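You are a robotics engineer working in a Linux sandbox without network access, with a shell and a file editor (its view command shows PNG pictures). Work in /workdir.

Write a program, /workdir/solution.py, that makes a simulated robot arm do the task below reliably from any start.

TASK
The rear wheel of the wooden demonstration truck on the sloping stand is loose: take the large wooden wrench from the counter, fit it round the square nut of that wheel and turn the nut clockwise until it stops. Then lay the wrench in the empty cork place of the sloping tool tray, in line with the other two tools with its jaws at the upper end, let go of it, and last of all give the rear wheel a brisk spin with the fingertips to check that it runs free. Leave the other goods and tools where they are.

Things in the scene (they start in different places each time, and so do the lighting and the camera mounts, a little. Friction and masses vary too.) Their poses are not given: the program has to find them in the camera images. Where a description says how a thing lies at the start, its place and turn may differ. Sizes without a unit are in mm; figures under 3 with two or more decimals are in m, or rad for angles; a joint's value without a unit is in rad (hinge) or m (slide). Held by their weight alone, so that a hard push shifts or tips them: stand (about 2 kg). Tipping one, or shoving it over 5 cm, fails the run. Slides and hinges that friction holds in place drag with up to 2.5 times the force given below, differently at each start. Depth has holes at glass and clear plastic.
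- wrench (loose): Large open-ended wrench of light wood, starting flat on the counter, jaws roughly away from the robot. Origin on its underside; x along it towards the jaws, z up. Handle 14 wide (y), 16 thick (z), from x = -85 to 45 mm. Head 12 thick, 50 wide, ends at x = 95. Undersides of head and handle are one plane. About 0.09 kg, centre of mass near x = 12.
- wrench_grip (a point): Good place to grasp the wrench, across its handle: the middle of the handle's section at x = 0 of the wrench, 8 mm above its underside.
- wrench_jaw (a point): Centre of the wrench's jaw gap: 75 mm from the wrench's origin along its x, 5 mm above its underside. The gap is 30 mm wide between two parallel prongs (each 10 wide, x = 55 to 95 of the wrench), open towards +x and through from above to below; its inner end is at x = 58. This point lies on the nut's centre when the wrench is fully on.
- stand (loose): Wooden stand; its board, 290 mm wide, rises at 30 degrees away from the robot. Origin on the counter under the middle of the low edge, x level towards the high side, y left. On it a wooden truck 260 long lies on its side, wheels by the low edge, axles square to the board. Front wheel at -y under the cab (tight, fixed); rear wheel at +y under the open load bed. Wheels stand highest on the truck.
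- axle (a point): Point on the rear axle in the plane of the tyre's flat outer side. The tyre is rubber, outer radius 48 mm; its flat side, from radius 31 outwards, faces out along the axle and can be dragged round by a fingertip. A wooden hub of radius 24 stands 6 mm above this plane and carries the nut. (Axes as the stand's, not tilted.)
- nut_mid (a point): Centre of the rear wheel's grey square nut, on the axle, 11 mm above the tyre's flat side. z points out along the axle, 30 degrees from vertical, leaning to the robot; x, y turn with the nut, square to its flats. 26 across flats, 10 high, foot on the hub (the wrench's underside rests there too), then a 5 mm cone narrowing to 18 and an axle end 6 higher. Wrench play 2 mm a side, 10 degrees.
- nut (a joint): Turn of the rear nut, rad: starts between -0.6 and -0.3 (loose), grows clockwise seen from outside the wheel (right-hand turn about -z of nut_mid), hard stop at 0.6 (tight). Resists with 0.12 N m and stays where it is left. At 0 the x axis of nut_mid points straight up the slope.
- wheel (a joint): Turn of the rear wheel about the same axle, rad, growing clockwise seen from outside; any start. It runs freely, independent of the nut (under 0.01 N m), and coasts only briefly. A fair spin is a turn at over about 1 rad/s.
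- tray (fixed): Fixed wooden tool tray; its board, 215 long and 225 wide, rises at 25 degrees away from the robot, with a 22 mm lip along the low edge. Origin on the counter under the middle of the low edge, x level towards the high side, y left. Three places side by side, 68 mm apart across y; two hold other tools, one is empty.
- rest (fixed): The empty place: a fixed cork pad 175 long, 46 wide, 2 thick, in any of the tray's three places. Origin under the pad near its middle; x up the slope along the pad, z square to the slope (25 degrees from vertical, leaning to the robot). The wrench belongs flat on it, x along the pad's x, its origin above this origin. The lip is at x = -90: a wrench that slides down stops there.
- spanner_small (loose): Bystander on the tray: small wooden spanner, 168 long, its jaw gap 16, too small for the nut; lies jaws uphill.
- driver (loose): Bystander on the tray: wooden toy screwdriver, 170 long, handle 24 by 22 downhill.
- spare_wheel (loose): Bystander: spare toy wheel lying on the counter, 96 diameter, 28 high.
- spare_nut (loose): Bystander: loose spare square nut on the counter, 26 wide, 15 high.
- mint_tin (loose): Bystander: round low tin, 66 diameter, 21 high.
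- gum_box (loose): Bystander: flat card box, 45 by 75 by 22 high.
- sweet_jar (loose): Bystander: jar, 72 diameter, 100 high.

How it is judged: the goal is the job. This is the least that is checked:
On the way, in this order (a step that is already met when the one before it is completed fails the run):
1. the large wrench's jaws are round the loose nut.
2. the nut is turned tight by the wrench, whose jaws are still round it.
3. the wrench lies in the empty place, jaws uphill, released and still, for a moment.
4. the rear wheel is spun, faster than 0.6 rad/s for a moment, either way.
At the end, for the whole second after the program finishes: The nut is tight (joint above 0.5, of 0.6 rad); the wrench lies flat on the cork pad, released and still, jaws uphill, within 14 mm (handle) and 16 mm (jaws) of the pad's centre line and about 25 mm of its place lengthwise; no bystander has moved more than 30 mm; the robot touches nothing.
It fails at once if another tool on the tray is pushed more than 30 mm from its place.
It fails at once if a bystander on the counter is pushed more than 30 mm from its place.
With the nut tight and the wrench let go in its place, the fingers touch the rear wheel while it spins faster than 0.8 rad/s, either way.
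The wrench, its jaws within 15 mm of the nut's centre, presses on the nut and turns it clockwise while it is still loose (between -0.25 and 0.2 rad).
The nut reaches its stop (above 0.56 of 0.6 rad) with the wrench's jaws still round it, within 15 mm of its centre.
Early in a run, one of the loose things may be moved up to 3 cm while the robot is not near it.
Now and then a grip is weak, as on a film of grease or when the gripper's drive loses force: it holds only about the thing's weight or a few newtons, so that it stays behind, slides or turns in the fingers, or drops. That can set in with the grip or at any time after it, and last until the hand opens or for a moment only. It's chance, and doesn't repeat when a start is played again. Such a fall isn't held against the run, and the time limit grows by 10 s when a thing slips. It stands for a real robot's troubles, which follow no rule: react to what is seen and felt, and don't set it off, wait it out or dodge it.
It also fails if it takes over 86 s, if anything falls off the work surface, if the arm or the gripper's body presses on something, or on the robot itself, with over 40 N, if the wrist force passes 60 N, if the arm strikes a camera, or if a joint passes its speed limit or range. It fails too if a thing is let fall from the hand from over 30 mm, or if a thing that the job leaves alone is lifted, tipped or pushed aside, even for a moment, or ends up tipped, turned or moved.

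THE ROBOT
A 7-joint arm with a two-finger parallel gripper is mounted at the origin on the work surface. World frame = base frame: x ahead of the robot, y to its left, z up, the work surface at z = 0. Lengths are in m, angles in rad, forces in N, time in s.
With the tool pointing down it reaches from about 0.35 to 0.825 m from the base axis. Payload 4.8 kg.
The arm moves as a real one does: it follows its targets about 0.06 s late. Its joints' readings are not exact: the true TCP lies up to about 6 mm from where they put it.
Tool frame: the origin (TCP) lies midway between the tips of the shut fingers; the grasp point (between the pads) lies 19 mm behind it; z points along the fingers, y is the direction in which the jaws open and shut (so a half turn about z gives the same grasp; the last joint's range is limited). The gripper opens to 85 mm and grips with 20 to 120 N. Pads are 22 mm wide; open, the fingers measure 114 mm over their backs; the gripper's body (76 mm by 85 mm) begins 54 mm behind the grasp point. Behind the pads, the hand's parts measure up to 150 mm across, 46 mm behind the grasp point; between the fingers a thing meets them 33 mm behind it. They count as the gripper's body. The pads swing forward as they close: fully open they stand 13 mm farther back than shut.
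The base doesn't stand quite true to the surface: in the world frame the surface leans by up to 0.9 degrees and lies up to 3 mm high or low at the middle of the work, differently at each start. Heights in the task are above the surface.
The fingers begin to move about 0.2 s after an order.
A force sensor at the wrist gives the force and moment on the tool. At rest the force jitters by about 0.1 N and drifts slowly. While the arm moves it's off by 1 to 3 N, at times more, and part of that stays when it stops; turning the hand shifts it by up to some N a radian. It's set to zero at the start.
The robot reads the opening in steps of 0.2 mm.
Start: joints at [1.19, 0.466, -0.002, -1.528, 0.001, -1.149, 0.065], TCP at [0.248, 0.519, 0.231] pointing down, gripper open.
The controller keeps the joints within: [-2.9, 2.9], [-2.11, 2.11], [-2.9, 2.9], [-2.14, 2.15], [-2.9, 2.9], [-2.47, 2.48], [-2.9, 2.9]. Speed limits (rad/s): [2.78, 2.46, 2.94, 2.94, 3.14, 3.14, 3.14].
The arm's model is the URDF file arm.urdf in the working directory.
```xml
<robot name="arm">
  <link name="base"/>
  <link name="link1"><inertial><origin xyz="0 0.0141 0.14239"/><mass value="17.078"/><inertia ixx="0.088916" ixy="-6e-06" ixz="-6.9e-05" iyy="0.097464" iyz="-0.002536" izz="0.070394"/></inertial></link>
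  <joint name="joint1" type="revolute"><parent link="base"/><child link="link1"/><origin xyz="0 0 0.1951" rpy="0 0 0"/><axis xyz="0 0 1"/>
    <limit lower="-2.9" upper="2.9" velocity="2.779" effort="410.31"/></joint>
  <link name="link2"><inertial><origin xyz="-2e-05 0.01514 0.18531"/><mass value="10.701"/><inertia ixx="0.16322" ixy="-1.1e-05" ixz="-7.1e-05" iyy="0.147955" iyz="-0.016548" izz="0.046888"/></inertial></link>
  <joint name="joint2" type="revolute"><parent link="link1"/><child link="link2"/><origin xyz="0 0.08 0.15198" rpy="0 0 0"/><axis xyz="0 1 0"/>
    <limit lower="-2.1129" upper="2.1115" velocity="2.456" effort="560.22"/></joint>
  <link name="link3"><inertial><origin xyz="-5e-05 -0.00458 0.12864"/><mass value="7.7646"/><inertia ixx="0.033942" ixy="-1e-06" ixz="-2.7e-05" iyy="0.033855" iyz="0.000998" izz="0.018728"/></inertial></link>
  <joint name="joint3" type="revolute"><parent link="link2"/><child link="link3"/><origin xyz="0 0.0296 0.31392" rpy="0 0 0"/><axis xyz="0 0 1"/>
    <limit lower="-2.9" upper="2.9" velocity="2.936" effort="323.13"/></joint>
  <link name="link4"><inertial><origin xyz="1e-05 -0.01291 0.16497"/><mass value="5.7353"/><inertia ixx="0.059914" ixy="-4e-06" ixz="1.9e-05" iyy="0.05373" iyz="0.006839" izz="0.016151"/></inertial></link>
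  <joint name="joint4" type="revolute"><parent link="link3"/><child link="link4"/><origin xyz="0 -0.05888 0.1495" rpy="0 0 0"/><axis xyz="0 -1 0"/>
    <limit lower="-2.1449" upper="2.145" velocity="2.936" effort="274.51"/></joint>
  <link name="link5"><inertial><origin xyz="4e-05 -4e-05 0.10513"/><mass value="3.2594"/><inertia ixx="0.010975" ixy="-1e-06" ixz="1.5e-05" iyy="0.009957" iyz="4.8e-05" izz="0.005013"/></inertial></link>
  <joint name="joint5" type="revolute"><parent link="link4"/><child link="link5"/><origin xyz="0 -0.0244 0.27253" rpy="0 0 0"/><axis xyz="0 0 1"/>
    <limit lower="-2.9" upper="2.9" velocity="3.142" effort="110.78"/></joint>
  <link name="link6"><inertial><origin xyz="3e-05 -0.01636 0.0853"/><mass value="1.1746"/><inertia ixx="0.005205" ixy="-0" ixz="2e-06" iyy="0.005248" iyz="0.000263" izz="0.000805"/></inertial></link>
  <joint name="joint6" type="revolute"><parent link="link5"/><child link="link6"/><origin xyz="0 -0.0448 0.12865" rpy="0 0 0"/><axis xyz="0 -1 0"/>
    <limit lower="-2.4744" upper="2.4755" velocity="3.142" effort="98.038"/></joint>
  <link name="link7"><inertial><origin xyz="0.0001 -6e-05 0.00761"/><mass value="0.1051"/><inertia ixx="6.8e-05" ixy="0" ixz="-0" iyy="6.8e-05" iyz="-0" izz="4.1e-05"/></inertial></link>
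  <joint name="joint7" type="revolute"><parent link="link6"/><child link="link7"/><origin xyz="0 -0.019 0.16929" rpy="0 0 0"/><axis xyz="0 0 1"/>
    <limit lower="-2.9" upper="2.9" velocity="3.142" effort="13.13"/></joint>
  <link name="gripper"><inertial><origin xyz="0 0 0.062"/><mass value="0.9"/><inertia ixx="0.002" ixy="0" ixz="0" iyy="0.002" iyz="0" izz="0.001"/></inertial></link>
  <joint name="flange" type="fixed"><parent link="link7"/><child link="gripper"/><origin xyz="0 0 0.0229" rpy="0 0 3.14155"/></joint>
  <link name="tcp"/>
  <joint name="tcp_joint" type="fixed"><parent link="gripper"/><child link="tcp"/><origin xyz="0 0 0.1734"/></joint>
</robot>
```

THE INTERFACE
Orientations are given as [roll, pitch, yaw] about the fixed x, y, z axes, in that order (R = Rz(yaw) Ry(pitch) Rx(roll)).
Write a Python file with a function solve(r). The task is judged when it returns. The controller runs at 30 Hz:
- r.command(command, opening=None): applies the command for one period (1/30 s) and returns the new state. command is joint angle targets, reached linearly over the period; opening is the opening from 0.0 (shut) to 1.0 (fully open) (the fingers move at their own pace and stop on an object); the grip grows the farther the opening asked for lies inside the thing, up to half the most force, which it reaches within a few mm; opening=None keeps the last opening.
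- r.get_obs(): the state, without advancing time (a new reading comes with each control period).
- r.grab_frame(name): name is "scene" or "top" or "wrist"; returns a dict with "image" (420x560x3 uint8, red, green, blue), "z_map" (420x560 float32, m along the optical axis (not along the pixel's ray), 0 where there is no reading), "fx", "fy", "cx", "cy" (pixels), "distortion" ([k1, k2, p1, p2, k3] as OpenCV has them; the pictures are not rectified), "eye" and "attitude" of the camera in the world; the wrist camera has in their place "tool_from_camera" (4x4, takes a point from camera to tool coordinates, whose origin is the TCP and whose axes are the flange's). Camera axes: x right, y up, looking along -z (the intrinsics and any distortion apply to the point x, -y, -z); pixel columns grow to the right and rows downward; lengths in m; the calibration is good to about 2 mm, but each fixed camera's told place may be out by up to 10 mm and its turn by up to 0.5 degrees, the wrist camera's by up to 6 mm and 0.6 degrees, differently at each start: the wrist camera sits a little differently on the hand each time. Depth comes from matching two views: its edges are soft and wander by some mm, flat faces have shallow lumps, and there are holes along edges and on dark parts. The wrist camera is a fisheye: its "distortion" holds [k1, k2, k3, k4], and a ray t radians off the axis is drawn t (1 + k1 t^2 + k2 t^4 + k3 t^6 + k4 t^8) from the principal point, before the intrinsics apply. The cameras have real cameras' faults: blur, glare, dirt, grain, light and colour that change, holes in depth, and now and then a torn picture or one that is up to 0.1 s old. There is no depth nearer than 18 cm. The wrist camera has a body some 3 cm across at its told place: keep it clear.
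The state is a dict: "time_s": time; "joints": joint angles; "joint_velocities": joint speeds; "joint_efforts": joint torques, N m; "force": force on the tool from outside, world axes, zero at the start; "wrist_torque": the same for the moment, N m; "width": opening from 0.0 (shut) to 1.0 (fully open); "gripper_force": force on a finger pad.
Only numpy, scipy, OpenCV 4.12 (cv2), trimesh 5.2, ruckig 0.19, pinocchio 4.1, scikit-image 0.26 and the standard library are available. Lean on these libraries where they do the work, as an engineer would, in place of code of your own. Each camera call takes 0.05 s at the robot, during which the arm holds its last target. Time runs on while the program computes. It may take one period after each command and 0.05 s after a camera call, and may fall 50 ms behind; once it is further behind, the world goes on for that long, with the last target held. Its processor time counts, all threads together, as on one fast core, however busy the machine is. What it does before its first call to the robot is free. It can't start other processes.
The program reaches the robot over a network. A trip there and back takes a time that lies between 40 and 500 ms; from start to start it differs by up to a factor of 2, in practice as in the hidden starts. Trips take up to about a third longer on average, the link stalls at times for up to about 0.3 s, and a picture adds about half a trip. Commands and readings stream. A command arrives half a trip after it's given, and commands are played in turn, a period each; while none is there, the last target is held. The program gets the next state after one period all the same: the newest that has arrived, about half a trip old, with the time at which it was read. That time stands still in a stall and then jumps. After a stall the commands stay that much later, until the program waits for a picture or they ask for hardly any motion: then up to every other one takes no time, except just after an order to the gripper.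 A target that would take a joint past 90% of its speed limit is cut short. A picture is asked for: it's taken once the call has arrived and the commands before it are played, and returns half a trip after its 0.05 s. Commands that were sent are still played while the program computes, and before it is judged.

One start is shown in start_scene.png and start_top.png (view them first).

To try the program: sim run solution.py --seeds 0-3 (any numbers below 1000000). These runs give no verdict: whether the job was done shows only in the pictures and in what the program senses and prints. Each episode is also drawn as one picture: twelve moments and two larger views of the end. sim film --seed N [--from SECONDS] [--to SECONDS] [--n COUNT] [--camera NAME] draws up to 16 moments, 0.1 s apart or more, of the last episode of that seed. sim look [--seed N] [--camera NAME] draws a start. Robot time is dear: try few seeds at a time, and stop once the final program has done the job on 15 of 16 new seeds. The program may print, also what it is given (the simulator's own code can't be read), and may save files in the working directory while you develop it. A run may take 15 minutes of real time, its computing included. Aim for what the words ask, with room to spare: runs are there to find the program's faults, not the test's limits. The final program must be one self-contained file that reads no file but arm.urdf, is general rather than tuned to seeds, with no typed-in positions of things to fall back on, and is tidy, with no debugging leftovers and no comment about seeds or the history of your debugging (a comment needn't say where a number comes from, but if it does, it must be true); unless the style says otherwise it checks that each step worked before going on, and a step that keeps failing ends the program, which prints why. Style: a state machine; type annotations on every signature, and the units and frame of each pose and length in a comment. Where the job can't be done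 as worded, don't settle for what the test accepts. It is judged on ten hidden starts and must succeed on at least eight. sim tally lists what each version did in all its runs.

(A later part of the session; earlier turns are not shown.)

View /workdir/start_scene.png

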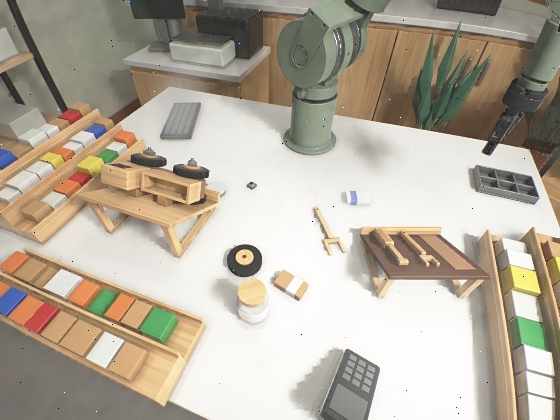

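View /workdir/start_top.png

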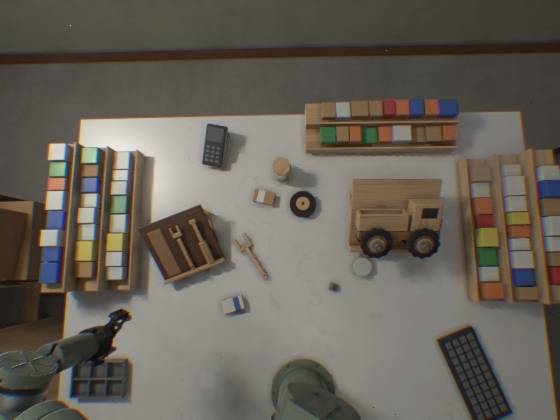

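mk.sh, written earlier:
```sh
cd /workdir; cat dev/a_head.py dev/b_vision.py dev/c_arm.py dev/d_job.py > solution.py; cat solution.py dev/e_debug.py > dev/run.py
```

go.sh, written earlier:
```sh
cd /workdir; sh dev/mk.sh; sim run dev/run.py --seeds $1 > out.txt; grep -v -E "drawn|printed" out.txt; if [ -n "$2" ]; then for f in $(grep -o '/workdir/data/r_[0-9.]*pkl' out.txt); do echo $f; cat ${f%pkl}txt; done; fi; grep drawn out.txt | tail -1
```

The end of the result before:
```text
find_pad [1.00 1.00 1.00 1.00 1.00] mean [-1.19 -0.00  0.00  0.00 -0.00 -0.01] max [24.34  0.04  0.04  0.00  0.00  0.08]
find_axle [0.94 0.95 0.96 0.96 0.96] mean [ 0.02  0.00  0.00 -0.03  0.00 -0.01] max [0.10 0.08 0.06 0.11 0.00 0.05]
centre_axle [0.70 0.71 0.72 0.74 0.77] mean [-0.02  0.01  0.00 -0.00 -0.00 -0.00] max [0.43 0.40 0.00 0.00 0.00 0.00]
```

```bash
cd /workdir && sh dev/mk.sh; wc -l solution.py; cat dev/go.sh dev/fault.txt; sim tally; cat solution.py | head -700
```

```bash
cd /workdir && cat dev/d_job.py | head -420
```

```text
1275 solution.py
cd /workdir; sh dev/mk.sh; sim run dev/run.py --seeds $1 > out.txt; grep -v -E "drawn|printed" out.txt; if [ -n "$2" ]; then for f in $(grep -o '/workdir/data/r_[0-9.]*pkl' out.txt); do echo $f; cat ${f%pkl}txt; done; fi; grep drawn out.txt | tail -1
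None
version 1, dev/probe0.py: 6 runs, on seeds 0-5; peak wrist force 0 N, highest fall 0 mm, largest shift of a thing to be left alone 0 mm
version 2, dev/run.py: 3 runs, on seeds 1-3; peak wrist force 42 N, highest fall 0 mm, largest shift of a thing to be left alone 0 mm
version 3, dev/run.py: 1 runs, on seeds 2; peak wrist force 75 N, highest fall 0 mm, largest shift of a thing to be left alone 0 mm
version 4, dev/p2.py: 1 runs, on seeds 3; peak wrist force 3 N, highest fall 0 mm, largest shift of a thing to be left alone 0 mm
version 5, dev/run.py: 1 runs, on seeds 2; peak wrist force 62 N, highest fall 0 mm, largest shift of a thing to be left alone 0 mm
version 6, dev/run.py: 1 runs, on seeds 3; peak wrist force 16 N, highest fall 0 mm, largest shift of a thing to be left alone 0 mm
version 7, dev/run.py: 4 runs, on seeds 0-1,4-5; peak wrist force 60 N, highest fall 0 mm, largest shift of a thing to be left alone 0 mm
version 8, dev/run.py: 5 runs, on seeds 4,6-9; peak wrist force 30 N, highest fall 0 mm, largest shift of a thing to be left alone 0 mm
version 9, dev/run.py: 4 runs, on seeds 10-13; peak wrist force 19 N, highest fall 0 mm, largest shift of a thing to be left alone 0 mm
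version 10, dev/run.py: 2 runs, on seeds 14-15; peak wrist force 19 N, highest fall 183 mm, largest shift of a thing to be left alone 0 mm
The program as it stands hasn't run.
"""Tighten the toy truck's rear wheel nut, lay the wrench in the tray and spin the wheel.

Units are m, rad, N, N m and s unless a comment says otherwise. A Pose is a 4x4 matrix that takes
points from a thing's own frame to the frame named beside it. The frames:
  world    the robot's base frame, as the joint readings give it
  tool     origin at the TCP, z along the fingers, y across the jaws, x to the wrist camera's side
  counter  z = 0 on the work surface, x and y as near as can be to the world's
  wrench   origin on the underside, x towards the jaws, z up
  axle     origin on the rear axle in the tyre's flat side, z out along the axle, x up the slope
  nut      the axle frame turned so that x is square to a flat of the nut
  pad      origin on top of the middle of the cork pad, x up the slope, z square to it
"""
from __future__ import annotations

from collections import Counter
from dataclasses import dataclass
from enum import Enum, auto
from itertools import product
from typing import Any, Callable, Iterable, TypeVar

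import cv2
import numpy as np
import pinocchio as pin
from scipy import ndimage
from scipy.interpolate import CubicSpline
from scipy.spatial.transform import Rotation

Array = np.ndarray
Pose = np.ndarray
Found = TypeVar("Found")
inv = np.linalg.inv

# The wrench: m, wrench frame.
HANDLE_END, HEAD_START, GAP_START, JAW_X, HEAD_END = -0.085, 0.045, 0.058, 0.075, 0.095
HANDLE_HALF, GAP_HALF, HEAD_HALF = 0.007, 0.015, 0.025
HANDLE_TOP, HEAD_TOP, ROUNDING = 0.016, 0.012, 0.002
# The truck: m, axle frame.
HUB_RADIUS, RIM_RADIUS, TYRE_RADIUS, WHEELBASE = 0.024, 0.031, 0.048, 0.150
HUB_TOP, NUT_TOP, NUT_HALF = 0.006, 0.016, 0.013
# Rad, clockwise: the nut's stop, and how far the wrench turns before it takes the nut along.
NUT_STOP, PLAY = 0.6, 0.17
# Rad from level.
STAND_SLOPE, TRAY_SLOPE = np.radians(30), np.radians(25)
# The cork pad: m, pad frame.
PAD_HALF_LENGTH, PAD_HALF_WIDTH, LIP_X = 0.0875, 0.023, -0.091
# The gripper: m, tool frame.
STROKE, FINGER_HALF, FINGER_THICK, OPEN_SETBACK = 0.085, 0.011, 0.0075, 0.013
SENSOR_SETBACK, CAMERA_PLACE = 0.1734, (0.065, 0.024, -0.142)
# The part of the counter that is mapped: cell size and cell centres, m, counter frame.
CELL = 0.004
MAP_X, MAP_Y = np.arange(0.2, 0.9, CELL), np.arange(-0.6, 0.6, CELL)


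class StepFailed(Exception):
    """A step did not work; the message says why."""


class BadGrip(StepFailed):
    """The wrench has left the fingers, or must be put down and taken afresh."""


def demand(condition: bool, complaint: str) -> None:
    """Fail the current step unless the condition holds."""
    if not condition:
        raise StepFailed(complaint)


# ---------------------------------------------------------------------------------- geometry

def shift(x: float = 0.0, y: float = 0.0, z: float = 0.0) -> Pose:
    """A translation, m."""
    pose = np.eye(4)
    pose[:3, 3] = x, y, z
    return pose


def turn(axis: str, angle: float) -> Pose:
    """A right-handed turn about the axis "x", "y" or "z", rad."""
    pose = np.eye(4)
    pose[:3, :3] = pin.utils.rotate(axis, float(angle))
    return pose


def nudge(step: Array) -> Pose:
    """The pose given by a translation (m) and a rotation vector (rad), six numbers in all."""
    pose = shift(*step[:3])
    pose[:3, :3] = pin.exp3(step[3:])
    return pose


def apply(pose: Pose, points: Array) -> Array:
    """Points (..., 3; m) taken through a pose."""
    return points @ pose[:3, :3].T + pose[:3, 3]


def heading(pose: Pose) -> float:
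    """Direction of a pose's x axis about the z axis of the frame it is given in, rad."""
    return float(np.arctan2(pose[1, 0], pose[0, 0]))


def distance_between(a: Pose, b: Pose) -> float:
    """The distance that separates the origins of two poses, m."""
    return float(np.linalg.norm(a[:3, 3] - b[:3, 3]))


def angle_between(a: Pose, b: Pose) -> float:
    """The turn that separates two poses, rad."""
    return float(np.linalg.norm(pin.log3(a[:3, :3].T @ b[:3, :3])))


def span(half: float, step: float) -> Array:
    """Values from -half to half, a step apart."""
    return np.arange(-round(half / step), round(half / step) + 1) * step


def settle_plane(plane: Pose, points: Array, bands: Iterable[float]) -> Pose:
    """Lay the x-y plane of a pose into the points (m, same frame as the pose), fitting those
    within each band (m) of it in turn."""
    for band in bands:
        local = apply(inv(plane), points)
        local = local[abs(local[:, 2]) < band]
        if len(local) < 100:
            raise StepFailed("too few depth readings on a flat surface")
        rows = np.c_[local[:, :2], np.ones(len(local))]
        dx, dy, z = np.linalg.lstsq(rows, local[:, 2], rcond=None)[0]
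        plane = plane @ nudge(np.array([0, 0, z, np.arctan(dy), -np.arctan(dx), 0]))
    return plane


# ----------------------------------------------------------------------------------- pictures

class View:
    """One picture with its camera model. `pose` takes OpenCV camera axes to the world, m."""

    _rays: dict[str, Array] = {}

    def __init__(self, name: str, frame: dict[str, Any], camera: Pose) -> None:
        """`camera`: the camera in the world, with the robot interface's axes."""
        self.name, self.image, self.depth = name, frame["image"], frame["z_map"]
        self.pose = camera @ np.diag([1.0, -1.0, -1.0, 1.0])
        self.eye = camera[:3, 3]
        self.matrix = np.array([[frame["fx"], 0, frame["cx"]], [0, frame["fy"], frame["cy"]], [0, 0, 1]])
        self.distortion = np.asarray(frame["distortion"], float)

    def project(self, points: Array) -> Array:
        """Pixel (column, row) of points (..., 3; m, world)."""
        local = apply(inv(self.pose), points).reshape(-1, 1, 3)
        flat = local[..., :2] / np.maximum(local[..., 2:], 1e-3)
        if self.name == "wrist":
            pixels = cv2.fisheye.distortPoints(flat, self.matrix, self.distortion)
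        else:
            rays = np.dstack([flat, np.ones(flat.shape[:2])])
            pixels = cv2.projectPoints(rays, np.zeros(3), np.zeros(3), self.matrix, self.distortion)[0]
        return pixels.reshape(points.shape[:-1] + (2,))

    def points(self) -> Array:
        """The point seen at each pixel (m, world), NaN where there is no depth."""
        if self.name not in View._rays:
            rows, columns = self.depth.shape
            pixels = np.dstack(np.meshgrid(np.arange(columns), np.arange(rows))).astype(float)
            lens = cv2.fisheye if self.name == "wrist" else cv2
            flat = lens.undistortPoints(pixels.reshape(-1, 1, 2), self.matrix, self.distortion)
            flat = flat.reshape(rows, columns, 2)
            flat[np.linalg.norm(flat, axis=2) > 2.5] = np.nan
            View._rays[self.name] = np.dstack([flat, np.ones((rows, columns))])
        return apply(self.pose, View._rays[self.name] * np.where(self.depth > 0, self.depth, np.nan)[..., None])

    def cloud(self) -> Array:
        """The points seen over the mapped part of the counter (n, 3; m, world)."""
        points = self.points()
        return points[over_map(points)]

    def unwarp(self, layer: Array, plane: Pose, xs: Array, ys: Array) -> Array:
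        """A per-pixel layer resampled on a grid (m) in the x-y plane of a pose (world)."""
        x, y = np.meshgrid(xs, ys, indexing="ij")
        return sample(layer, self.project(apply(plane, np.dstack([x, y, 0 * x]))))

    def heights(self, plane: Pose) -> Array:
        """Height of each pixel's point over the x-y plane of a pose (world), m."""
        return (self.points() - plane[:3, 3]) @ plane[:3, 2]

    def brightness(self) -> Array:
        """Grey level per pixel, 0 to 1."""
        return cv2.cvtColor(self.image, cv2.COLOR_RGB2GRAY).astype(np.float32) / 255

    def redness(self) -> Array:
        """The red channel on a log scale, in which light wood and cork stand out even in shade."""
        return np.log(self.image[..., 0].astype(np.float32) + 20) / 3

    def warmth(self) -> Array:
        """Per pixel, how far red outweighs blue: high on wood and cork, in light or shade."""
        red, blue = self.image[..., 0].astype(np.float32), self.image[..., 2].astype(np.float32)
        return (red - blue) / (red + blue + 60)


def sample(layer: Array, pixels: Array) -> Array:
    """A per-pixel layer interpolated at a 2-d array of (column, row) positions."""
    return cv2.remap(layer.astype(np.float32), pixels.astype(np.float32), None, cv2.INTER_LINEAR,
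                     borderMode=cv2.BORDER_REPLICATE)


def over_map(points: Array) -> Array:
    """Which points (m, world) lie over the mapped part of the counter and below the arm."""
    low, high = (MAP_X[0], MAP_Y[0], -0.04), (MAP_X[-1], MAP_Y[-1], 0.23)
    return ((points > low) & (points < high)).all(axis=-1)


def match(layer: Array, xs: Array, ys: Array, template: Callable[[Array, Array], Array],
          radius: float, yaws: Array, within: float = np.inf) -> tuple[float, Pose]:
    """Best score and pose (in the grid's frame) of a template over a gridded layer.

    The template gives weights at x, y (m, its own frame) out to `radius` (m). `yaws` are the turns
    to try (rad), and `within` is how far from the grid's origin it may lie (m).
    """
    allowed = (np.hypot(xs[:, None], ys) <= within).astype(np.uint8)
    grid = span(radius, xs[1] - xs[0])
    x, y = np.meshgrid(grid, grid, indexing="ij")
    best = (-np.inf, np.eye(4))
    for yaw in yaws:
        cos, sin = np.cos(yaw), np.sin(yaw)
        weights = template(cos * x + sin * y, cos * y - sin * x).astype(np.float32)
        scores = cv2.filter2D(layer.astype(np.float32), -1, weights, borderType=cv2.BORDER_CONSTANT)
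        _, score, _, (column, row) = cv2.minMaxLoc(scores, allowed)
        if score > best[0]:
            best = (score, shift(xs[row], ys[column]) @ turn("z", yaw))
    return best


def contrast(inside: Array, around: Array) -> Array:
    """Weights that take the mean over `inside` less the mean over the rest of `around`."""
    outside = around & ~inside
    return inside / inside.sum() - outside / outside.sum()


# ------------------------------------------------------------------------------- edge fitting
# An outline is an array (n, 3, 3) in a thing's frame: for each sample its point (m), the
# direction along the edge, and the direction in which the picture's layer falls.

def edge(start: Iterable[float], end: Iterable[float], falling: Iterable[float]) -> Array:
    """The outline of a straight edge between two points (m), short of its corners."""
    start, end = np.array(start, float), np.array(end, float)
    length = np.linalg.norm(end - start)
    along = (end - start) / length
    steps = np.linspace(0.002, length - 0.002, max(2, round(length / 0.0025)))
    return np.array([[start + step * along, along, falling] for step in steps])


def wall(start: tuple[float, float], end: tuple[float, float], low: float, high: float, eye: Array,
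         rounding: float = 0.0) -> Array:
    """The silhouette, seen from `eye`, of an upright face with the solid on its left, whose upper
    and lower edges are rounded with the radius `rounding` (all m)."""
    outward = np.array([end[1] - start[1], start[0] - end[0], 0.0])
    outward /= np.linalg.norm(outward)
    lean = np.arctan2(outward[:2] @ (eye[:2] - start), eye[2] - high)  # positive if the face is seen
    z = (low + rounding if lean > 0 else high - rounding) - rounding * np.sin(lean)
    inset = rounding * (1 - np.cos(lean)) * outward
    return edge((*start, z) - inset, (*end, z) - inset, outward)


def circle(radius: float, centre: tuple[float, float, float]) -> Array:
    """The outline of a level circle (m) across which the layer falls outwards."""
    angles = np.linspace(0, 2 * np.pi, 60, endpoint=False)
    outward = np.c_[np.cos(angles), np.sin(angles), 0 * angles]
    return np.stack([radius * outward + centre, np.cross((0, 0, 1), outward), outward], axis=1)


def nut_outline(eye: Array) -> Array:
    """The nut's silhouette from `eye` (m, nut frame); warmth falls towards the grey nut."""
    corners = NUT_HALF * np.array([(1, -1), (1, 1), (-1, 1), (-1, -1), (1, -1)])
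    outline = np.vstack([wall(a, b, HUB_TOP, NUT_TOP, eye) for a, b in zip(corners, corners[1:])])
    outline[:, 2] *= -1
    return outline


def wrench_outline(eye: Array, tail: float) -> Array:
    """The wrench's silhouette from `eye`, with the handle back to x = `tail` (m, wrench frame)."""
    half = [(GAP_START, GAP_HALF), (HEAD_END, GAP_HALF), (HEAD_END, HEAD_HALF),
            (HEAD_START, HEAD_HALF), (HEAD_START, HANDLE_HALF)]
    head = [(x, -y) for x, y in half[::-1]] + half
    neck = HEAD_START - 0.008
    handle = [((neck, HANDLE_HALF), (tail, HANDLE_HALF)), ((tail, -HANDLE_HALF), (neck, -HANDLE_HALF))]
    return np.vstack([wall(a, b, 0, HEAD_TOP, eye, ROUNDING) for a, b in zip(head, head[1:])]
                     + [wall(a, b, 0, HANDLE_TOP, eye, ROUNDING) for a, b in handle])


def fit_outline(view: View, layers: list[Array], pose: Pose, outline: Array, spread: Iterable[float],
                reaches: Iterable[float]) -> tuple[Pose, float]:
    """Pull a thing's pose (world) onto the edges in per-pixel layers; at each sample the layer
    that falls most steeply counts.

    `spread`: how far the pose may be out, along and about its own axes (m, rad).
< truncated lines 306-444 >
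... 0.3, CELL))
        commonest = levels[np.convolve(counts, np.ones(4), "same").argmax()]
        labels, _ = ndimage.label(ndimage.binary_opening(within & (abs(level - commonest) < 0.012)))
        sizes = np.bincount(labels.ravel(), minlength=2)
        patches.append((sizes[1:].max(), yaw, labels == 1 + sizes[1:].argmax()))
    size, yaw, patch = max(patches, key=lambda entry: entry[0])
    demand(size * CELL ** 2 > 0.02, "the tray is not to be seen")
    points = np.c_[x[patch], y[patch], height[patch]]
    board = settle_plane(shift(*points.mean(0)) @ turn("z", yaw) @ turn("y", -TRAY_SLOPE), points, (0.015, 0.006))
    uphill = np.arctan2(-board[1, 2], -board[0, 2])
    return counter @ shift(*board[:3, 3]) @ turn("z", uphill) @ turn("y", -TRAY_SLOPE)


def find_pad(view: View, tray: Pose) -> Pose:
    """The pad frame (world) from a wrist picture, given the tray's rough pose (world)."""
    def cork(x: Array, y: Array) -> Array:
        """The pad against the board beside and above it; x, y in m, pad frame."""
        around = (abs(x - 0.006) < PAD_HALF_LENGTH + 0.006) & (abs(y) < PAD_HALF_WIDTH + 0.012)
        return contrast((abs(x) < PAD_HALF_LENGTH) & (abs(y) < PAD_HALF_WIDTH), around)

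    cloud = view.cloud()
    middle = cloud[(abs(apply(inv(tray), cloud)[:, :2]) < (0.08, 0.1)).all(1)]
    board = settle_plane(tray, middle, (0.03, 0.01, 0.004, 0.0025))
    grid = span(0.15, 0.002)
    red = view.redness()
    shade, height = view.unwarp(red, board, grid, grid), view.unwarp(view.heights(board), board, grid, grid)
    flat = abs(height) < 0.005
    light = np.clip((shade - np.percentile(shade[flat], 35)) / 0.1, -1, 1) * flat - 0.5 * (height > 0.007)
    score, pose = match(light, grid, grid, cork, 0.11, span(0.16, 0.02))
    demand(score > 0.25, "no empty cork pad is to be seen")
    x, y, z = apply(inv(board @ pose), cloud).T
    lip = (abs(x - LIP_X) < 0.045) & (abs(y) < PAD_HALF_WIDTH) & (z > 0.008)
    demand(lip.sum() > 15, "the tray's lip is not to be seen")
    pad = board @ pose @ shift(np.percentile(x[lip], 90) - LIP_X)
    sides = [edge((-0.07, y, 0), (0.08, y, 0), (0, np.sign(y), 0)) for y in (-PAD_HALF_WIDTH, PAD_HALF_WIDTH)]
    pad, share = fit_outline(view, [red], pad, np.vstack(sides), (0, 0.004, 0, 0, 0, 0.05), (4, 2, 2))
    demand(share > 0.7, "the cork pad's sides do not fit the picture")
    x, y, z = apply(inv(pad), cloud).T
    return pad @ shift(z=np.median(z[(abs(x) < 0.07) & (abs(y) < PAD_HALF_WIDTH - 0.005)]))


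def find_axle(view: View, axle: Pose) -> Pose:
    """Refine the axle frame (world) from a wrist picture of both wheels, with depth on the rear one."""
    def rims(x: Array, y: Array) -> Array:
        """Both wooden rims against their tyres; x, y in m, axle frame."""
        radius = np.hypot(x, np.minimum(abs(y), abs(y + WHEELBASE)))
        return contrast((radius > 0.02) & (radius < RIM_RADIUS), (radius > 0.02) & (radius < TYRE_RADIUS - 0.003))

    counter, points = find_counter(view), view.cloud()
    outline = np.vstack([circle(RIM_RADIUS, (0, y, 0)) for y in (0, -WHEELBASE)])
    xs, ys = span(0.11, 0.002), span(0.19, 0.002) - WHEELBASE / 2
    score, pose = match(view.unwarp(view.warmth(), axle, xs, ys), xs, ys, rims, 0.2, span(0.21, 0.015), 0.06)
    demand(score > 0.06, "the wheels are not to be seen")
    axle = axle @ pose
    for reaches in ((5, 3), (2, 2)):
        x, y, z = apply(inv(axle), points).T
        tyre = (abs(np.hypot(x, y) - 0.039) < 0.006) & (abs(z) < 0.025)
        demand(tyre.sum() > 30, "no depth on the rear tyre")
        sight = axle[:3, 3] - view.eye
        axle = shift(*sight * np.median(z[tyre]) / (sight @ axle[:3, 2])) @ axle
        level = inv(counter) @ axle
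        yaw = np.arctan2(-level[0, 1], level[1, 1])
        axle = counter @ shift(*level[:3, 3]) @ turn("z", yaw) @ turn("y", -STAND_SLOPE)
        axle, share = fit_outline(view, [view.redness()], axle, outline, (0.005, 0.005, 0, 0, 0, 0.05), reaches)
    demand(share > 0.5, "the rims do not fit the picture")
    return axle


def unhidden(view: View, pose: Pose, outline: Array, wrench: Pose | None) -> Array:
    """The part of a thing's outline that the held wrench does not hide (both poses in the world)."""
    if wrench is None:
        return outline
    eye, points = apply(inv(wrench), view.eye), apply(inv(wrench) @ pose, outline[:, 0])
    crossing = eye + (points - eye) * ((HEAD_TOP / 2 - eye[2]) / (points[:, 2] - eye[2]))[:, None]
    return outline[~wrench_mask(crossing[:, 0], crossing[:, 1], 0.005)]


def centre_axle(view: View, axle: Pose, wrench: Pose | None) -> Pose:
    """Refine the axle frame's place (world) from a close picture of the rear rim and hub.
    `wrench`: the held wrench in the world, if there is one."""
    outline = np.vstack([circle(RIM_RADIUS, (0, 0, 0)), circle(HUB_RADIUS, (0, 0, HUB_TOP))])
    axle, share = fit_outline(view, [view.redness()], axle, unhidden(view, axle, outline, wrench),
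                              (0.004, 0.004, 0, 0, 0, 0), (7, 5, 3, 2, 2))
    demand(share > 0.5, "the rear wheel does not fit the picture")
    return axle


def nut_angle(view: View, axle: Pose, wrench: Pose | None) -> float:
    """The nut's clockwise turn from the up-slope direction, rad, within an eighth of a turn of 0.
    `axle` and the held `wrench` are poses in the world."""
    fits, warmth = [], view.warmth()
    for angle in span(0.6, 0.3):
        nut = axle @ turn("z", -angle)
        outline = unhidden(view, nut, nut_outline(apply(inv(nut), view.eye)), wrench)
        fits.append(fit_outline(view, [warmth], nut, outline, (0.001, 0.001, 0.002, 0, 0, 0.3), (3, 2, 2)))
    nut, share = max(fits, key=lambda fit: fit[1])
    demand(share > 0.6, "the nut's outline does not fit the picture")
    return float((np.pi / 4 - heading(inv(axle) @ nut)) % (np.pi / 2) - np.pi / 4)


def wheel_pattern(view: View, axle: Pose) -> Array:
    """The rear wheel's markings round circles on hub, rim and tread, by circle and angle.
    `axle`: the axle frame in the world."""
    angles = np.linspace(0, 2 * np.pi, 180, endpoint=False)
    circles = [(0.021, HUB_TOP), (0.0265, 0.0), (0.0285, 0.0), (TYRE_RADIUS, -0.002)]  # m: radius, height
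    points = np.array([np.c_[r * np.cos(angles), r * np.sin(angles), 0 * angles + z] for r, z in circles])
    pattern = np.log(sample(view.brightness(), view.project(apply(axle, points))) + 0.05)
    pattern -= ndimage.gaussian_filter1d(pattern, 5, axis=1, mode="wrap")
    return pattern / np.linalg.norm(pattern, axis=1, keepdims=True)


def likeness(before: Array, after: Array) -> float:
    """Correlation of two wheel patterns: near 1 if the wheel has not turned."""
    return max(float((np.roll(after, step, axis=1) * before).sum(1).mean()) for step in (-1, 0, 1))


def finger_offset(view: View, tool: Pose) -> Array:
    """How far the fully open fingers appear from where they are (m, tool frame), which is the
    error in the wrist camera's told place. `tool`: the tool in the world."""
    x, inner, outer = FINGER_HALF, STROKE / 2, STROKE / 2 + FINGER_THICK
    tip, root = -OPEN_SETBACK, -OPEN_SETBACK - 0.028
    outline = np.vstack([
        edge((-x, -inner, tip), (x, -inner, tip), (0, -1, 0)), edge((-x, inner, tip), (x, inner, tip), (0, 1, 0)),
        edge((-x, -inner, tip), (-x, -inner, root), (1, 0, 0)), edge((x, -outer, tip), (x, -outer, root), (-1, 0, 0)),
        edge((x, -inner, tip), (x, -outer, tip), (-1, 0, 0)), edge((x, inner, tip), (x, outer, tip), (-1, 0, 0))])
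    fits = [fit_outline(view, [view.brightness()], tool @ shift(dx, dy), outline,
                        (0.004, 0.004, 0.004, 0, 0, 0), (6, 4, 2, 2)) for dx, dy in product((-0.003, 0.003), repeat=2)]
    seen, share = max(fits, key=lambda fit: fit[1])
    demand(share > 0.6, "the fingers do not fit the picture")
    return (inv(tool) @ seen)[:3, 3]


# ------------------------------------------------------------------------------------ the arm

PERIOD = 1 / 30
ELBOW_SWING = -1.0  # rad, joint 3: with the elbow out sideways the hand comes nearer the base
JOINT_LIMITS = np.array([2.9, 2.11, 2.9, 2.14, 2.9, 2.47, 2.9])  # rad, either way
JOINT_SPEED, JOINT_ACCELERATION = 1.5, 4.0  # rad/s and rad/s^2, the most that is planned
BUMP_FORCE = 25.0  # N; a free move that meets this much is given up

Path = Callable[[float], Pose]  # the tool's pose (world) as a number runs from 0 to 1


def ease(progress: Array | float) -> Array | float:
    """Minimum-jerk progress from 0 to 1. Its peak speed is 1.875, its peak acceleration 5.8."""
    return progress ** 3 * (10 - 15 * progress + 6 * progress ** 2)


def straight(start: Pose, end: Pose) -> Path:
    """The straight path between two poses (world)."""
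    twist = np.r_[(inv(start) @ end)[:3, 3], pin.log3(start[:3, :3].T @ end[:3, :3])]
    return lambda progress: start @ nudge(progress * twist)


class Servo:
    """A model of the joints' PID servos, run backwards: it gives the lead on the targets that
    supplies the torque for inertia and friction, so that the arm neither overshoots nor sticks.
    The figures were fitted to the arm's logged responses; joint 7's are rough."""

    STIFFNESS = np.array([5800, 7700, 4600, 3900, 1560, 1380, 400.0])  # N m/rad
    DAMPING = np.array([410, 535, 200, 188, 39, 30, 3.0])  # N m s/rad
    RESET_RATE = 4.0  # 1/s, integral gain over stiffness
    INERTIA = np.array([23, 64, 11.4, 11, 1.5, 0.6, 0.05])  # kg m^2
    FRICTION = np.array([21.3, 32.1, 13.6, 22.7, 7.6, 5.7, 0.7])  # N m
    VISCOSITY = np.array([17, 32, 11, 26, 3.8, 2, 0.2])  # N m s/rad

    def __init__(self) -> None:
        self.speed, self.lead = np.zeros(7), np.zeros(7)  # rad/s, rad
        self.friction, self.integral = np.zeros(7), np.zeros(7)  # N m
        self.pressing = False  # the servos stop integrating while the hand presses hard on something

    def rest(self, lead: Array, torque: Array) -> None:
        """Start from rest, with the orders `lead` (rad) ahead of the joints and the servos giving
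        `torque` (N m) beyond the arm's weight."""
        self.lead, self.integral = lead, torque - self.STIFFNESS * lead
        self.friction = torque.copy()

    def lead_for(self, step: Array) -> Array:
        """The lead (rad) for a period in which the joints are to move by `step` (rad)."""
        speed = step / PERIOD
        self.friction += (0.85 * self.FRICTION * np.sign(step) - self.friction) * np.minimum(abs(step) / 2e-4, 1)
        torque = self.INERTIA * (speed - self.speed) / PERIOD + self.VISCOSITY * self.speed + self.friction
        drag = self.DAMPING / PERIOD
        reset = 0.0 if self.pressing else self.STIFFNESS * self.RESET_RATE * PERIOD
        self.lead = (torque - self.integral + drag * self.lead) / (self.STIFFNESS + drag + reset / 2)
        self.integral = np.clip(self.integral + reset * self.lead, -2 * self.FRICTION, 2 * self.FRICTION)
        self.speed = speed
        return self.lead


class Arm:
    """Kinematics, moves and senses of the robot."""

    def __init__(self, robot: Any) -> None:
        self.robot = robot
        self.model = pin.buildModelFromUrdf("arm.urdf")
        self.data = self.model.createData()
        self.tcp = self.model.getFrameId("tcp")
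        self.camera_error = np.zeros(3)  # m, tool frame: the wrist camera's told place less its true one
        self.servo = Servo()
        self.state = robot.get_obs()
        self.target = np.array(self.state["joints"])  # rad, where the joints are meant to be
        self.order = self.target  # rad, the last order sent: the target and the servo's lead

    def pose_at(self, joints: Array) -> Pose:
        """The tool in the world at the given joint angles (rad)."""
        pin.framesForwardKinematics(self.model, self.data, np.asarray(joints))
        return self.data.oMf[self.tcp].homogeneous.copy()

    @property
    def aim(self) -> Pose:
        """The tool in the world, as last ordered."""
        return self.pose_at(self.target)

    @property
    def pose(self) -> Pose:
        """The tool in the world, as last read."""
        return self.pose_at(self.state["joints"])

    @property
    def gap(self) -> float:
        """The distance between the pads, m."""
        return self.state["width"] * STROKE

    def joints_for(self, pose: Pose, near: Array | None = None, margin: float = 0.01) -> Array:
        """Joint angles (rad) for a tool pose (world), at least `margin` (rad) inside their limits.
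        They continue from `near`, or else have the elbow up and swung out."""
        bearing = np.arctan2(pose[1, 3], pose[0, 3])
        joints = np.array([bearing + 0.6, 0.8, ELBOW_SWING, -1.6, 0.8, -1.0, -0.8]) if near is None else near.copy()
        free = [0, 1, 3, 4, 5, 6]
        for _ in range(60):
            now = self.pose_at(joints)
            error = np.r_[pose[:3, 3] - now[:3, 3], pin.log3(pose[:3, :3] @ now[:3, :3].T)]
            if abs(error).max() < 1e-6:
                break
            jacobian = pin.computeFrameJacobian(self.model, self.data, joints, self.tcp,
                                                pin.LOCAL_WORLD_ALIGNED)[:, free]
            step = jacobian.T @ np.linalg.solve(jacobian @ jacobian.T + 1e-5 * np.eye(6), error)
            joints[free] += step * min(1.0, 0.3 / abs(step).max())
        if near is None:
            joints[6] = (joints[6] + np.pi) % (2 * np.pi) - np.pi
        demand(abs(error).max() < 1e-4 and (abs(joints) < JOINT_LIMITS - margin).all(), "a pose is out of reach")
        return joints

    def reaches(self, poses: Iterable[Pose], margin: float = 0.06) -> bool:
        """Whether all the tool poses (world) can be reached, `margin` (rad) inside the joints' limits
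        and with elbow and wrist bent well away from their singular, straight postures."""
        try:
            return all((self.joints_for(pose, margin=margin)[[3, 5]] < -0.25).all() for pose in poses)
        except StepFailed:
            return False

    def send(self, joints: Array, opening: float | None = None) -> None:
        """One control period; `opening` is the gap to ask of the fingers, m."""
        self.order = self.target + self.servo.lead_for(joints - self.target)  # one period behind, to look ahead
        self.target = joints
        self.state = self.robot.command(self.order, None if opening is None else opening / STROKE)

    def hold(self, seconds: float) -> None:
        """Stay put."""
        for _ in range(round(seconds / PERIOD)):
            self.send(self.target)

    def settle(self) -> None:
        """Wait until the readings show the arm at rest, and take where it is as the target."""
        start = self.state["time_s"]
        while self.state["time_s"] < start + 1.5:
            self.send(self.target)
            if (self.state["time_s"] > start + 0.25 and abs(self.state["joints"] - self.target).max() < 0.008
                    and abs(self.state["joint_velocities"]).max() < 0.01):
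                break
```

```text
# ----------------------------------------------------------------------------- choosing a grasp

TRAVEL_HEIGHT = 0.24  # m over the counter: with the TCP this high, hand and wrench clear everything
READY_GAP = 0.032  # m between the pads on the way to the handle and away from it
LIGHT_GRIP_GAP = 0.012  # m asked of the fingers for a light hold on the handle
TIP_CLEARANCE = 0.0025  # m from the lowest fingertip corner to what the wrench lies on
HOVER = shift(-0.03, 0, 0.03)  # m, wrench frame: from seated on the nut to where both can be seen
LAST_ANGLE = NUT_STOP + PLAY + 0.28  # rad: the wrench is never turned further than this
DOWN = turn("x", np.pi)  # a tool pointing down the z axis of a frame, its camera to the +x side


def hand_pose(x: float, pitch: float) -> Pose:
    """The tool in the frame of a plane: the TCP over (x, 0) (m), the hand leaning towards +x by
    `pitch` (rad) and the lowest fingertip corner just in the plane."""
    return shift(x, 0, FINGER_HALF * abs(np.sin(pitch))) @ turn("y", pitch) @ DOWN


def hand_points() -> Array:
    """Points on the outside of the hand at READY_GAP and of its camera (n, 3; m, tool frame)."""
    half = READY_GAP / 2
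    sections = [(0.0, 0.011, half + 0.008), (0.018, 0.011, half + 0.01), (0.037, 0.014, half + 0.018),
                (0.052, 0.019, half + 0.034), (0.073, 0.019, 0.059), (0.09, 0.016, 0.067), (0.105, 0.016, 0.066),
                (0.073, 0.038, 0.03), (0.1, 0.038, 0.043), (0.135, 0.04, 0.043), (0.175, 0.045, 0.045),
                (0.21, 0.05, 0.05)]  # m: distance behind the TCP, half size in x, half size in y
    points = [(i * x, j * y, -behind) for behind, x, y in sections for i, j in product((-1, 0, 1), repeat=2)]
    return np.vstack([points, np.array(CAMERA_PLACE) + 0.02 * np.array(list(product((-1, 1), repeat=3)))])


def clearance(grasp: Pose, obstacles: Array) -> float:
    """The least distance (m) from the hand, coming down onto a grasp, to the obstacles' tops
    (n, 3; m) and all beneath them. Both are in the wrench frame."""
    apart = apply(grasp, hand_points())[:, None] - obstacles
    apart[..., 2] = np.maximum(apart[..., 2], 0)
    return float(np.linalg.norm(apart, axis=2).min(initial=1.0))


def on_nut(axle: Pose, angle: float, lift: float = 0.0) -> Pose:
    """The wrench (world) round the nut, turned clockwise by `angle` (rad), `lift` (m) off the hub."""
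    return axle @ turn("z", -angle) @ shift(-JAW_X - 0.001, 0, HUB_TOP + lift)


def free_place(counter: Pose, obstacles: Array) -> Pose:
    """The wrench pose (world) on the counter, in easy reach and pointing away from the robot, that
    is farthest from the obstacles (n, 3; m, world). Tall ones count as nearer."""
    tops = apply(inv(counter), obstacles)[::3]
    places = [turn("z", bearing) @ shift(reach) for bearing, reach in product(span(0.5, 0.05), (0.42, 0.47, 0.52))]

    def room(place: Pose) -> float:
        """Distance from the wrench's axis to the nearest obstacle, m."""
        x, y, z = apply(inv(place), tops).T
        return float((np.hypot(x - np.clip(x, HANDLE_END, HEAD_END), y) - 0.5 * np.minimum(z, 0.1)).min())

    return counter @ max(places, key=room)


# ------------------------------------------------------------------------------------ the job

class State(Enum):
    """The steps of the job."""

    CALIBRATE = auto()
    SURVEY = auto()
    FIND_PAD = auto()
    FIND_WRENCH = auto()
    GRASP = auto()
    SET_DOWN = auto()
    FIND_NUT = auto()
    FIT = auto()
    TIGHTEN = auto()
    LAY = auto()
    CHECK_LAY = auto()
    FIND_WHEEL = auto()
    SPIN = auto()
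    DONE = auto()


class Job:
    """The state machine. Each state's method does one step, checks it and names the next state."""

    TRIES = 4  # failures of one step that end the program

    def __init__(self, robot: Any) -> None:
        self.arm = Arm(robot)
        # Poses in the world, filled in as the things are found.
        self.counter = self.tray = self.pad = self.axle = np.eye(4)
        self.wrench = np.eye(4)  # where the wrench lies, or is to be put back if the grip fails
        self.obstacles = np.zeros((0, 3))  # m, world: tops of everything but the wrench
        self.grasp = np.eye(4)  # the tool in the wrench frame
        self.held_gap = 0.0  # m between the pads when they took the wrench
        self.nut = 0.0  # rad, clockwise from up the slope
        self.holding = False  # the fingers have taken the wrench and not yet let go
        self.slipped = False  # the wrench may not sit in the fingers as `grasp` says
        self.tight = False  # the nut's stop has been felt, and the nut seen there
        self.failures: Counter[State] = Counter()

    def run(self) -> None:
        """Step through the states until the job is done or one of them keeps failing."""
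        steps: dict[State, tuple[Callable[[], State], State]] = {  # the step, and where a failure leads
            State.CALIBRATE: (self.calibrate, State.CALIBRATE),
            State.SURVEY: (self.survey, State.SURVEY),
            State.FIND_PAD: (self.find_pad, State.FIND_PAD),
            State.FIND_WRENCH: (self.find_wrench, State.FIND_WRENCH),
            State.GRASP: (self.take_wrench, State.SET_DOWN),
            State.SET_DOWN: (self.set_down, State.SET_DOWN),
            State.FIND_NUT: (self.find_nut, State.FIND_NUT),
            State.FIT: (self.fit, State.FIND_NUT),
            State.TIGHTEN: (self.tighten, State.FIND_NUT),
            State.LAY: (self.lay, State.SET_DOWN),
            State.CHECK_LAY: (self.check_lay, State.FIND_WRENCH),
            State.FIND_WHEEL: (self.find_wheel, State.FIND_WHEEL),
            State.SPIN: (self.spin, State.SPIN),
        }
        state = State.CALIBRATE
        while state is not State.DONE:
            step, fallback = steps[state]
            try:
                state = step()
            except StepFailed as failure:
                self.failures[state] += 1
                self.say(f"{state.name} failed: {failure}")
                if self.failures[state] >= self.TRIES:
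                    self.say(f"giving up, as {state.name} keeps failing")
                    return
                state = State.SET_DOWN if isinstance(failure, BadGrip) else fallback
        self.say("done: the nut is tight, the wrench is in its place and the wheel runs free")

    def say(self, news: str) -> None:
        """Print a line with the time."""
        print(f"{self.arm.state['time_s']:5.1f} s  {news}")

    # ---- moves and checks that several states share

    def raised(self, pose: Pose) -> Pose:
        """A tool pose (world) moved straight up to travel height, if it is lower."""
        return shift(z=max(0.0, TRAVEL_HEIGHT - (inv(self.counter) @ pose)[2, 3])) @ pose

    def travel(self, pose: Pose) -> None:
        """Go to a tool pose (world): up to travel height, across, and down."""
        for move, stop in ((self.arm.glide, self.raised(self.arm.aim)), (self.arm.swing, self.raised(pose)),
                           (self.arm.glide, pose)):
            if not np.allclose(stop, self.arm.aim, atol=0.002):
                move(stop)

    def viewpoint(self, eye: Array, yaw: float) -> Pose:
        """The upright tool pose (world) that puts the wrist camera at `eye` (m, world), on the side
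        of the hand that `yaw` (rad, world) points to."""
        return shift(*eye) @ turn("z", yaw) @ DOWN @ shift(*-np.array(CAMERA_PLACE))

    def see(self, find: Callable[[View], Found]) -> Found:
        """What `find` makes of a wrist picture, with a second picture in case the first was bad."""
        try:
            return find(self.arm.look())
        except StepFailed:
            return find(self.arm.look())

    def grip_is_firm(self) -> bool:
        """Whether the fingers still squeeze, as far apart as when they took the wrench."""
        return abs(self.arm.gap - self.held_gap) < 0.002 and self.arm.state["gripper_force"] > 40

    def check_grip(self, for_work: bool = True) -> View:
        """Measure the grasp anew and return the picture; raises BadGrip if the wrench has slipped,
        or if it is wanted `for_work` and the grip is slack."""
        self.slipped = True
        try:
            view, wrench = self.see(lambda view: (
                view, find_held_wrench(view, self.arm.pose @ inv(self.grasp), self.grasp[0, 3])))
        except StepFailed as failure:
            raise BadGrip(str(failure)) from failure
        grasp = inv(wrench) @ self.arm.pose
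        slide, twist = distance_between(grasp, self.grasp), angle_between(grasp, self.grasp)
        if self.arm.gap < HANDLE_HALF or slide > 0.005 or twist > 0.08:
            raise BadGrip("the wrench has slipped in the fingers")
        self.grasp, self.slipped = grasp, False
        if for_work and not self.grip_is_firm():
            raise BadGrip("the grip has gone slack")
        return view

    def look_at_truck(self) -> None:
        """Look at both wheels from far enough to have depth, and update the axle frame. Each new
        try looks from a little elsewhere, against glare."""
        tries = self.failures[State.FIND_WHEEL if self.tight else State.FIND_NUT]
        level = self.axle @ turn("y", STAND_SLOPE)
        eye = apply(level, np.array([-0.08, (0.025, 0.07, 0.0, 0.05)[tries], 0.25 + 0.015 * tries]))
        self.travel(self.viewpoint(eye, heading(level)))
        self.axle = self.see(lambda view: find_axle(view, self.axle))

    def read_nut(self, view: View) -> None:
        """Update the axle's place and the nut's angle from a close picture."""
        wrench = self.arm.pose @ inv(self.grasp)
        self.axle = centre_axle(view, self.axle, wrench)
        self.nut = nut_angle(view, self.axle, wrench)

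    def work_poses(self) -> list[Pose]:
        """The wrench's poses (world) that are hardest to reach in what is left of the job."""
        poses = [self.pad, self.pad @ shift(z=0.06)]
        if not self.tight:
            poses += [on_nut(self.axle, angle) @ HOVER for angle in (-NUT_STOP, 0.0, NUT_STOP)]
            poses += [on_nut(self.axle, LAST_ANGLE)]
        return poses

    def lies_in_place(self) -> bool:
        """Whether the wrench was last seen lying well on the cork pad."""
        origin, jaws = apply(inv(self.pad) @ self.wrench, np.array([[0, 0, 0], [JAW_X, 0, 0]]))
        return abs(origin[0]) < 0.018 and jaws[0] > origin[0] and max(abs(origin[1]), abs(jaws[1])) < 0.009

    def choose_grasp(self) -> tuple[Pose, bool]:
        """A grasp (the tool in the wrench frame) that clears the things round the wrench, and whether
        the rest of the job can be reached with it. If not, it only serves to move the wrench."""
        tops = apply(inv(self.wrench), self.obstacles)
        tops = tops[(tops[:, 2] > 0.009) & (np.hypot(tops[:, 0] - 0.04, tops[:, 1]) < 0.2)]
        pick_up = [self.wrench, self.wrench @ shift(z=0.19)]
        for x, pitch in product((0.008, -0.007, -0.022), np.radians((15, 20, 10, 25, 30, 35))):
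            grasp = shift(z=TIP_CLEARANCE) @ hand_pose(x, pitch)
            poses = [pose @ grasp for pose in pick_up + self.work_poses()]
            if clearance(grasp, tops) > 0.009 and self.arm.reaches(poses):
                return grasp, True
        grasps = [shift(z=TIP_CLEARANCE) @ hand_pose(x, pitch)
                  for x, pitch in product((0.008, -0.015, -0.04, -0.065), np.radians((0, 12, -12, 24, -24)))]
        rated = [(min(clearance(grasp, tops), 0.012), grasp) for grasp in grasps
                 if self.arm.reaches(pose @ grasp for pose in pick_up)]
        room, grasp = max(rated, key=lambda entry: entry[0], default=(0.0, self.grasp))
        demand(room > 0.003, "the hand cannot get at the wrench")
        return grasp, False

    def put(self, place: Pose) -> None:
        """Lower the wrench onto a place (wrench pose, world), let go and back away. After a slip it
        may hang low or askew, so the place is felt for from higher up."""
        def at(height: float) -> Pose:
            """The tool (world) with the wrench `height` (m) over the place."""
            return place @ shift(z=height) @ self.grasp

        if not self.slipped:
            self.arm.glide(at(0.005), 0.6)
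        if not self.slipped or self.arm.touch(at(0.012), 0.02, 8.0) is None:
            self.arm.touch(at(-0.001), 0.003, 2.0)
        self.arm.set_gap(READY_GAP)
        self.holding = False
        self.arm.glide(at(0.07))

    # ---- the states

    def calibrate(self) -> State:
        """Find the wrist camera's true place from the open fingers; a new try turns the hand to
        get another background."""
        if self.failures[State.CALIBRATE]:
            self.arm.glide(shift(z=0.02) @ self.arm.aim @ turn("z", 0.5))
        self.arm.camera_error = self.see(lambda view: finger_offset(view, self.arm.pose))
        self.arm.order_gap(READY_GAP)
        return State.SURVEY

    def survey(self) -> State:
        """Find the things roughly with the camera above the counter."""
        view = self.arm.look("top")
        self.counter = find_counter(view)
        height, colour = height_map(view, self.counter)
        self.tray = spot_tray(self.counter, height)
        self.axle = spot_axle(self.counter, height, colour)
        try:
            self.wrench = spot_wrench(view, self.counter)
        except StepFailed:  # the wrist camera will search for it, beginning between tray and truck
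            self.wrench = straight(self.tray, self.axle)(0.5)
        return State.FIND_PAD

    def find_pad(self) -> State:
        """Find the empty place in the tray; each new try looks from another side, against glare."""
        aside = (0.0, -0.07, 0.07, 0.0)[self.failures[State.FIND_PAD]]
        self.arm.swing(self.viewpoint(apply(self.tray, np.array([0.09, aside, 0.31])), heading(self.tray)))
        self.pad = self.see(lambda view: find_pad(view, self.tray))
        return State.FIND_WRENCH

    def find_wrench(self) -> State:
        """Find the wrench and map what stands round it. New tries look where it may have fallen."""
        guesses = (self.wrench, self.axle @ shift(-0.12), self.pad @ shift(-0.05, -0.15), self.axle @ shift(0, 0.2))
        x, y = guesses[self.failures[State.FIND_WRENCH]][:2, 3]
        for _ in range(2):
            bearing, reach = np.arctan2(y, x), np.clip(np.hypot(x, y) + 0.04, 0.42, 0.75)
            self.travel(self.viewpoint(np.array([reach * np.cos(bearing), reach * np.sin(bearing), 0.42]), bearing))
            view = self.arm.look()
            self.counter = find_counter(view)
            try:
                self.wrench = find_wrench_near(view, spot_wrench(view, self.counter))
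            except StepFailed:
                if not self.tight:
                    raise
                self.wrench = find_wrench_near(view, self.pad)
            if np.hypot(*self.wrench[:2, 3] - (x, y)) < 0.1:
                break
            x, y = self.wrench[:2, 3]
        if self.tight and self.lies_in_place():
            return State.FIND_WHEEL
        height, _ = height_map(view, self.counter)
        rows, columns = np.nonzero(height > 0.009)
        tops = apply(self.counter, np.c_[MAP_X[rows], MAP_Y[columns], height[rows, columns]])
        x, y, z = apply(inv(self.wrench), tops).T
        self.obstacles = tops[~(wrench_mask(x, y, 0.012) & (z < 0.025))]
        return State.GRASP

    def take_wrench(self) -> State:
        """Take the wrench by its handle, with the fingertips just clear of what it lies on."""
        for _ in range(3):  # the wrench may have been moved since it was last seen
            planned, (grasp, fit_for_job) = self.wrench, self.choose_grasp()
            if (inv(planned) @ self.arm.aim)[2, 3] > 0.19:
                self.arm.swing(planned @ shift(z=0.19) @ grasp)
            self.arm.glide(planned @ shift(z=0.07) @ grasp)
            self.wrench = self.see(lambda view: find_wrench_near(view, planned))
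            if distance_between(self.wrench, planned) < 0.006 and angle_between(self.wrench, planned) < 0.06:
                break
        else:
            raise StepFailed("the wrench is seen in a new place each time")
        self.arm.glide(self.wrench @ shift(z=0.0045) @ grasp, 0.5)
        felt = self.arm.touch(self.wrench @ shift(z=-0.009) @ grasp, 0.003, 2.0)
        demand(felt is not None, "the fingertips did not find the surface")
        self.wrench = self.wrench @ shift(z=(inv(self.wrench) @ felt)[2, 3] + TIP_CLEARANCE - grasp[2, 3])
        self.arm.ease_off(self.wrench @ grasp)
        self.arm.set_gap(LIGHT_GRIP_GAP)  # the full squeeze would also press the wrench on the surface
        demand(abs(self.arm.gap - 2 * HANDLE_HALF) < 0.004, "the fingers did not close on the handle")
        self.grasp, self.holding = grasp, True
        self.arm.order_gap(0.0)
        self.arm.glide(self.wrench @ shift(z=0.035) @ grasp, 0.7)
        self.arm.settle()
        self.held_gap = self.arm.gap
        self.check_grip()
        if not fit_for_job:
            self.wrench = free_place(self.counter, self.obstacles)
            raise BadGrip("there is no room for a working grip here, so the wrench is moved first")
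        return State.LAY if self.tight else State.FIND_NUT

    def set_down(self) -> State:
        """Put the wrench down, if it is still in the hand, so that it can be taken afresh."""
        above = self.wrench @ shift(z=0.07) @ self.grasp
        if self.holding and self.arm.gap > HANDLE_HALF and np.hypot(*above[:2, 3] - self.arm.aim[:2, 3]) > 0.03:
            self.travel(above)
        if self.holding and self.arm.gap > HANDLE_HALF:
            self.put(self.wrench)
        self.arm.set_gap(READY_GAP)
        self.holding = False
        return State.FIND_WRENCH

    def find_nut(self) -> State:
        """Carry the wrench to the truck, and find the rear axle and the nut's angle."""
        self.look_at_truck()
        view = self.check_grip()
        self.nut = nut_angle(view, self.axle, self.arm.pose @ inv(self.grasp))
        if not self.arm.reaches((pose @ self.grasp for pose in self.work_poses()), margin=0.02):
            raise BadGrip("the nut is out of reach with this grasp")
        return State.FIT

    def fit(self) -> State:
        """Line the jaws up with the nut and lower them round it until they meet the hub."""
        self.arm.glide(on_nut(self.axle, self.nut) @ HOVER @ self.grasp, 1.0)
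        self.read_nut(self.check_grip())
        self.arm.glide(on_nut(self.axle, self.nut, 0.024) @ self.grasp, 0.7)
        self.arm.glide(on_nut(self.axle, self.nut, 0.014) @ self.grasp, 0.4)
        felt = self.arm.touch(on_nut(self.axle, self.nut, -0.005) @ self.grasp, 0.009, 2.5)
        lift = (inv(self.axle) @ self.arm.pose @ inv(self.grasp) @ shift(JAW_X))[2, 3] - HUB_TOP
        if lift > 0.006:
            self.arm.glide(on_nut(self.axle, self.nut, 0.03) @ self.grasp, 0.7)
            raise StepFailed("the jaws came down on top of the nut")
        self.axle = self.axle @ shift(z=lift + (0.002 if felt is not None else 0.0))
        self.arm.ease_off(on_nut(self.axle, self.nut) @ self.grasp)
        return State.TIGHTEN

    def tighten(self) -> State:
        """Turn the nut clockwise until it stops, take the wrench off, and look at the nut."""
        def angle_at(tool: Pose) -> float:
            """The wrench's clockwise turn (rad) at a tool pose (world)."""
            return -heading(inv(self.axle) @ tool @ inv(self.grasp))

        def stopped() -> bool:
            """Whether the resistance has risen above that of the running nut, or the grip gives way."""
            angle, moment = angle_at(self.arm.pose), self.arm.moment_about(self.axle)
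            if angle < near_stop:
                running.append(moment)
            limit = running[0] + 0.9 if angle < near_stop else max(np.mean(running[-8:]), running[0] + 0.2) + 0.22
            return moment > limit or not self.grip_is_firm()

        # Slowly through the first of the play, briskly while the nut runs, slowly up to its stop.
        near_stop = NUT_STOP + PLAY - 0.03
        angles = np.linspace(self.nut, LAST_ANGLE, 200)
        speeds = np.clip(np.minimum(2.5 * (angles - self.nut), 0.14 + 2.5 * (near_stop - angles)), 0.14, 0.55)
        times = np.r_[0, np.cumsum(np.diff(angles) / speeds[1:])]
        running = [self.arm.moment_about(self.axle)]
        felt = self.arm.creep(lambda part: on_nut(self.axle, np.interp(part * times[-1], times, angles)) @ self.grasp,
                              times[-1], stopped, steering=1.5)
        felt &= self.grip_is_firm()
        end, slack = angle_at(self.arm.aim), max(self.nut, angle_at(self.arm.pose) - PLAY - 0.09)
        self.arm.play(self.arm.trace(lambda part: on_nut(self.axle, end + part * (slack - end)) @ self.grasp), 0.7)
        self.arm.glide(on_nut(self.axle, slack, 0.028) @ self.grasp, 0.4)
        self.arm.glide(on_nut(self.axle, slack) @ HOVER @ self.grasp)
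        self.see(self.read_nut)
        if not felt:
            self.check_grip()
            raise StepFailed("no stop was felt")
        demand(self.nut > NUT_STOP - 0.06, f"the nut stands at {self.nut:.2f} rad, short of its stop")
        self.tight = True
        self.say(f"the nut is tight, seen at {self.nut:.2f} rad")
        return State.LAY

    def lay(self) -> State:
        """Lay the wrench on the cork pad."""
        above = self.pad @ shift(z=0.06) @ self.grasp
        if distance_between(above, self.arm.aim) > 0.08:
            self.travel(above)
        self.check_grip(for_work=False)
        self.put(self.pad)
        self.wrench = self.pad
        return State.CHECK_LAY

    def check_lay(self) -> State:
        """See that the wrench lies where it should."""
        self.wrench = self.see(lambda view: find_wrench_near(view, self.pad))
        demand(self.lies_in_place(), "the wrench lies askew")
        x, y = 1000 * (inv(self.pad) @ self.wrench)[:2, 3]
        self.say(f"the wrench lies {x:.1f} mm along and {y:.1f} mm across from the middle of the pad")
        return State.FIND_WHEEL

    def find_wheel(self) -> State:
        """Shut the fingers and find the rear wheel again, as the stand may have shifted."""
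        self.arm.glide(self.raised(self.arm.aim))
        self.arm.order_gap(0.0)
```

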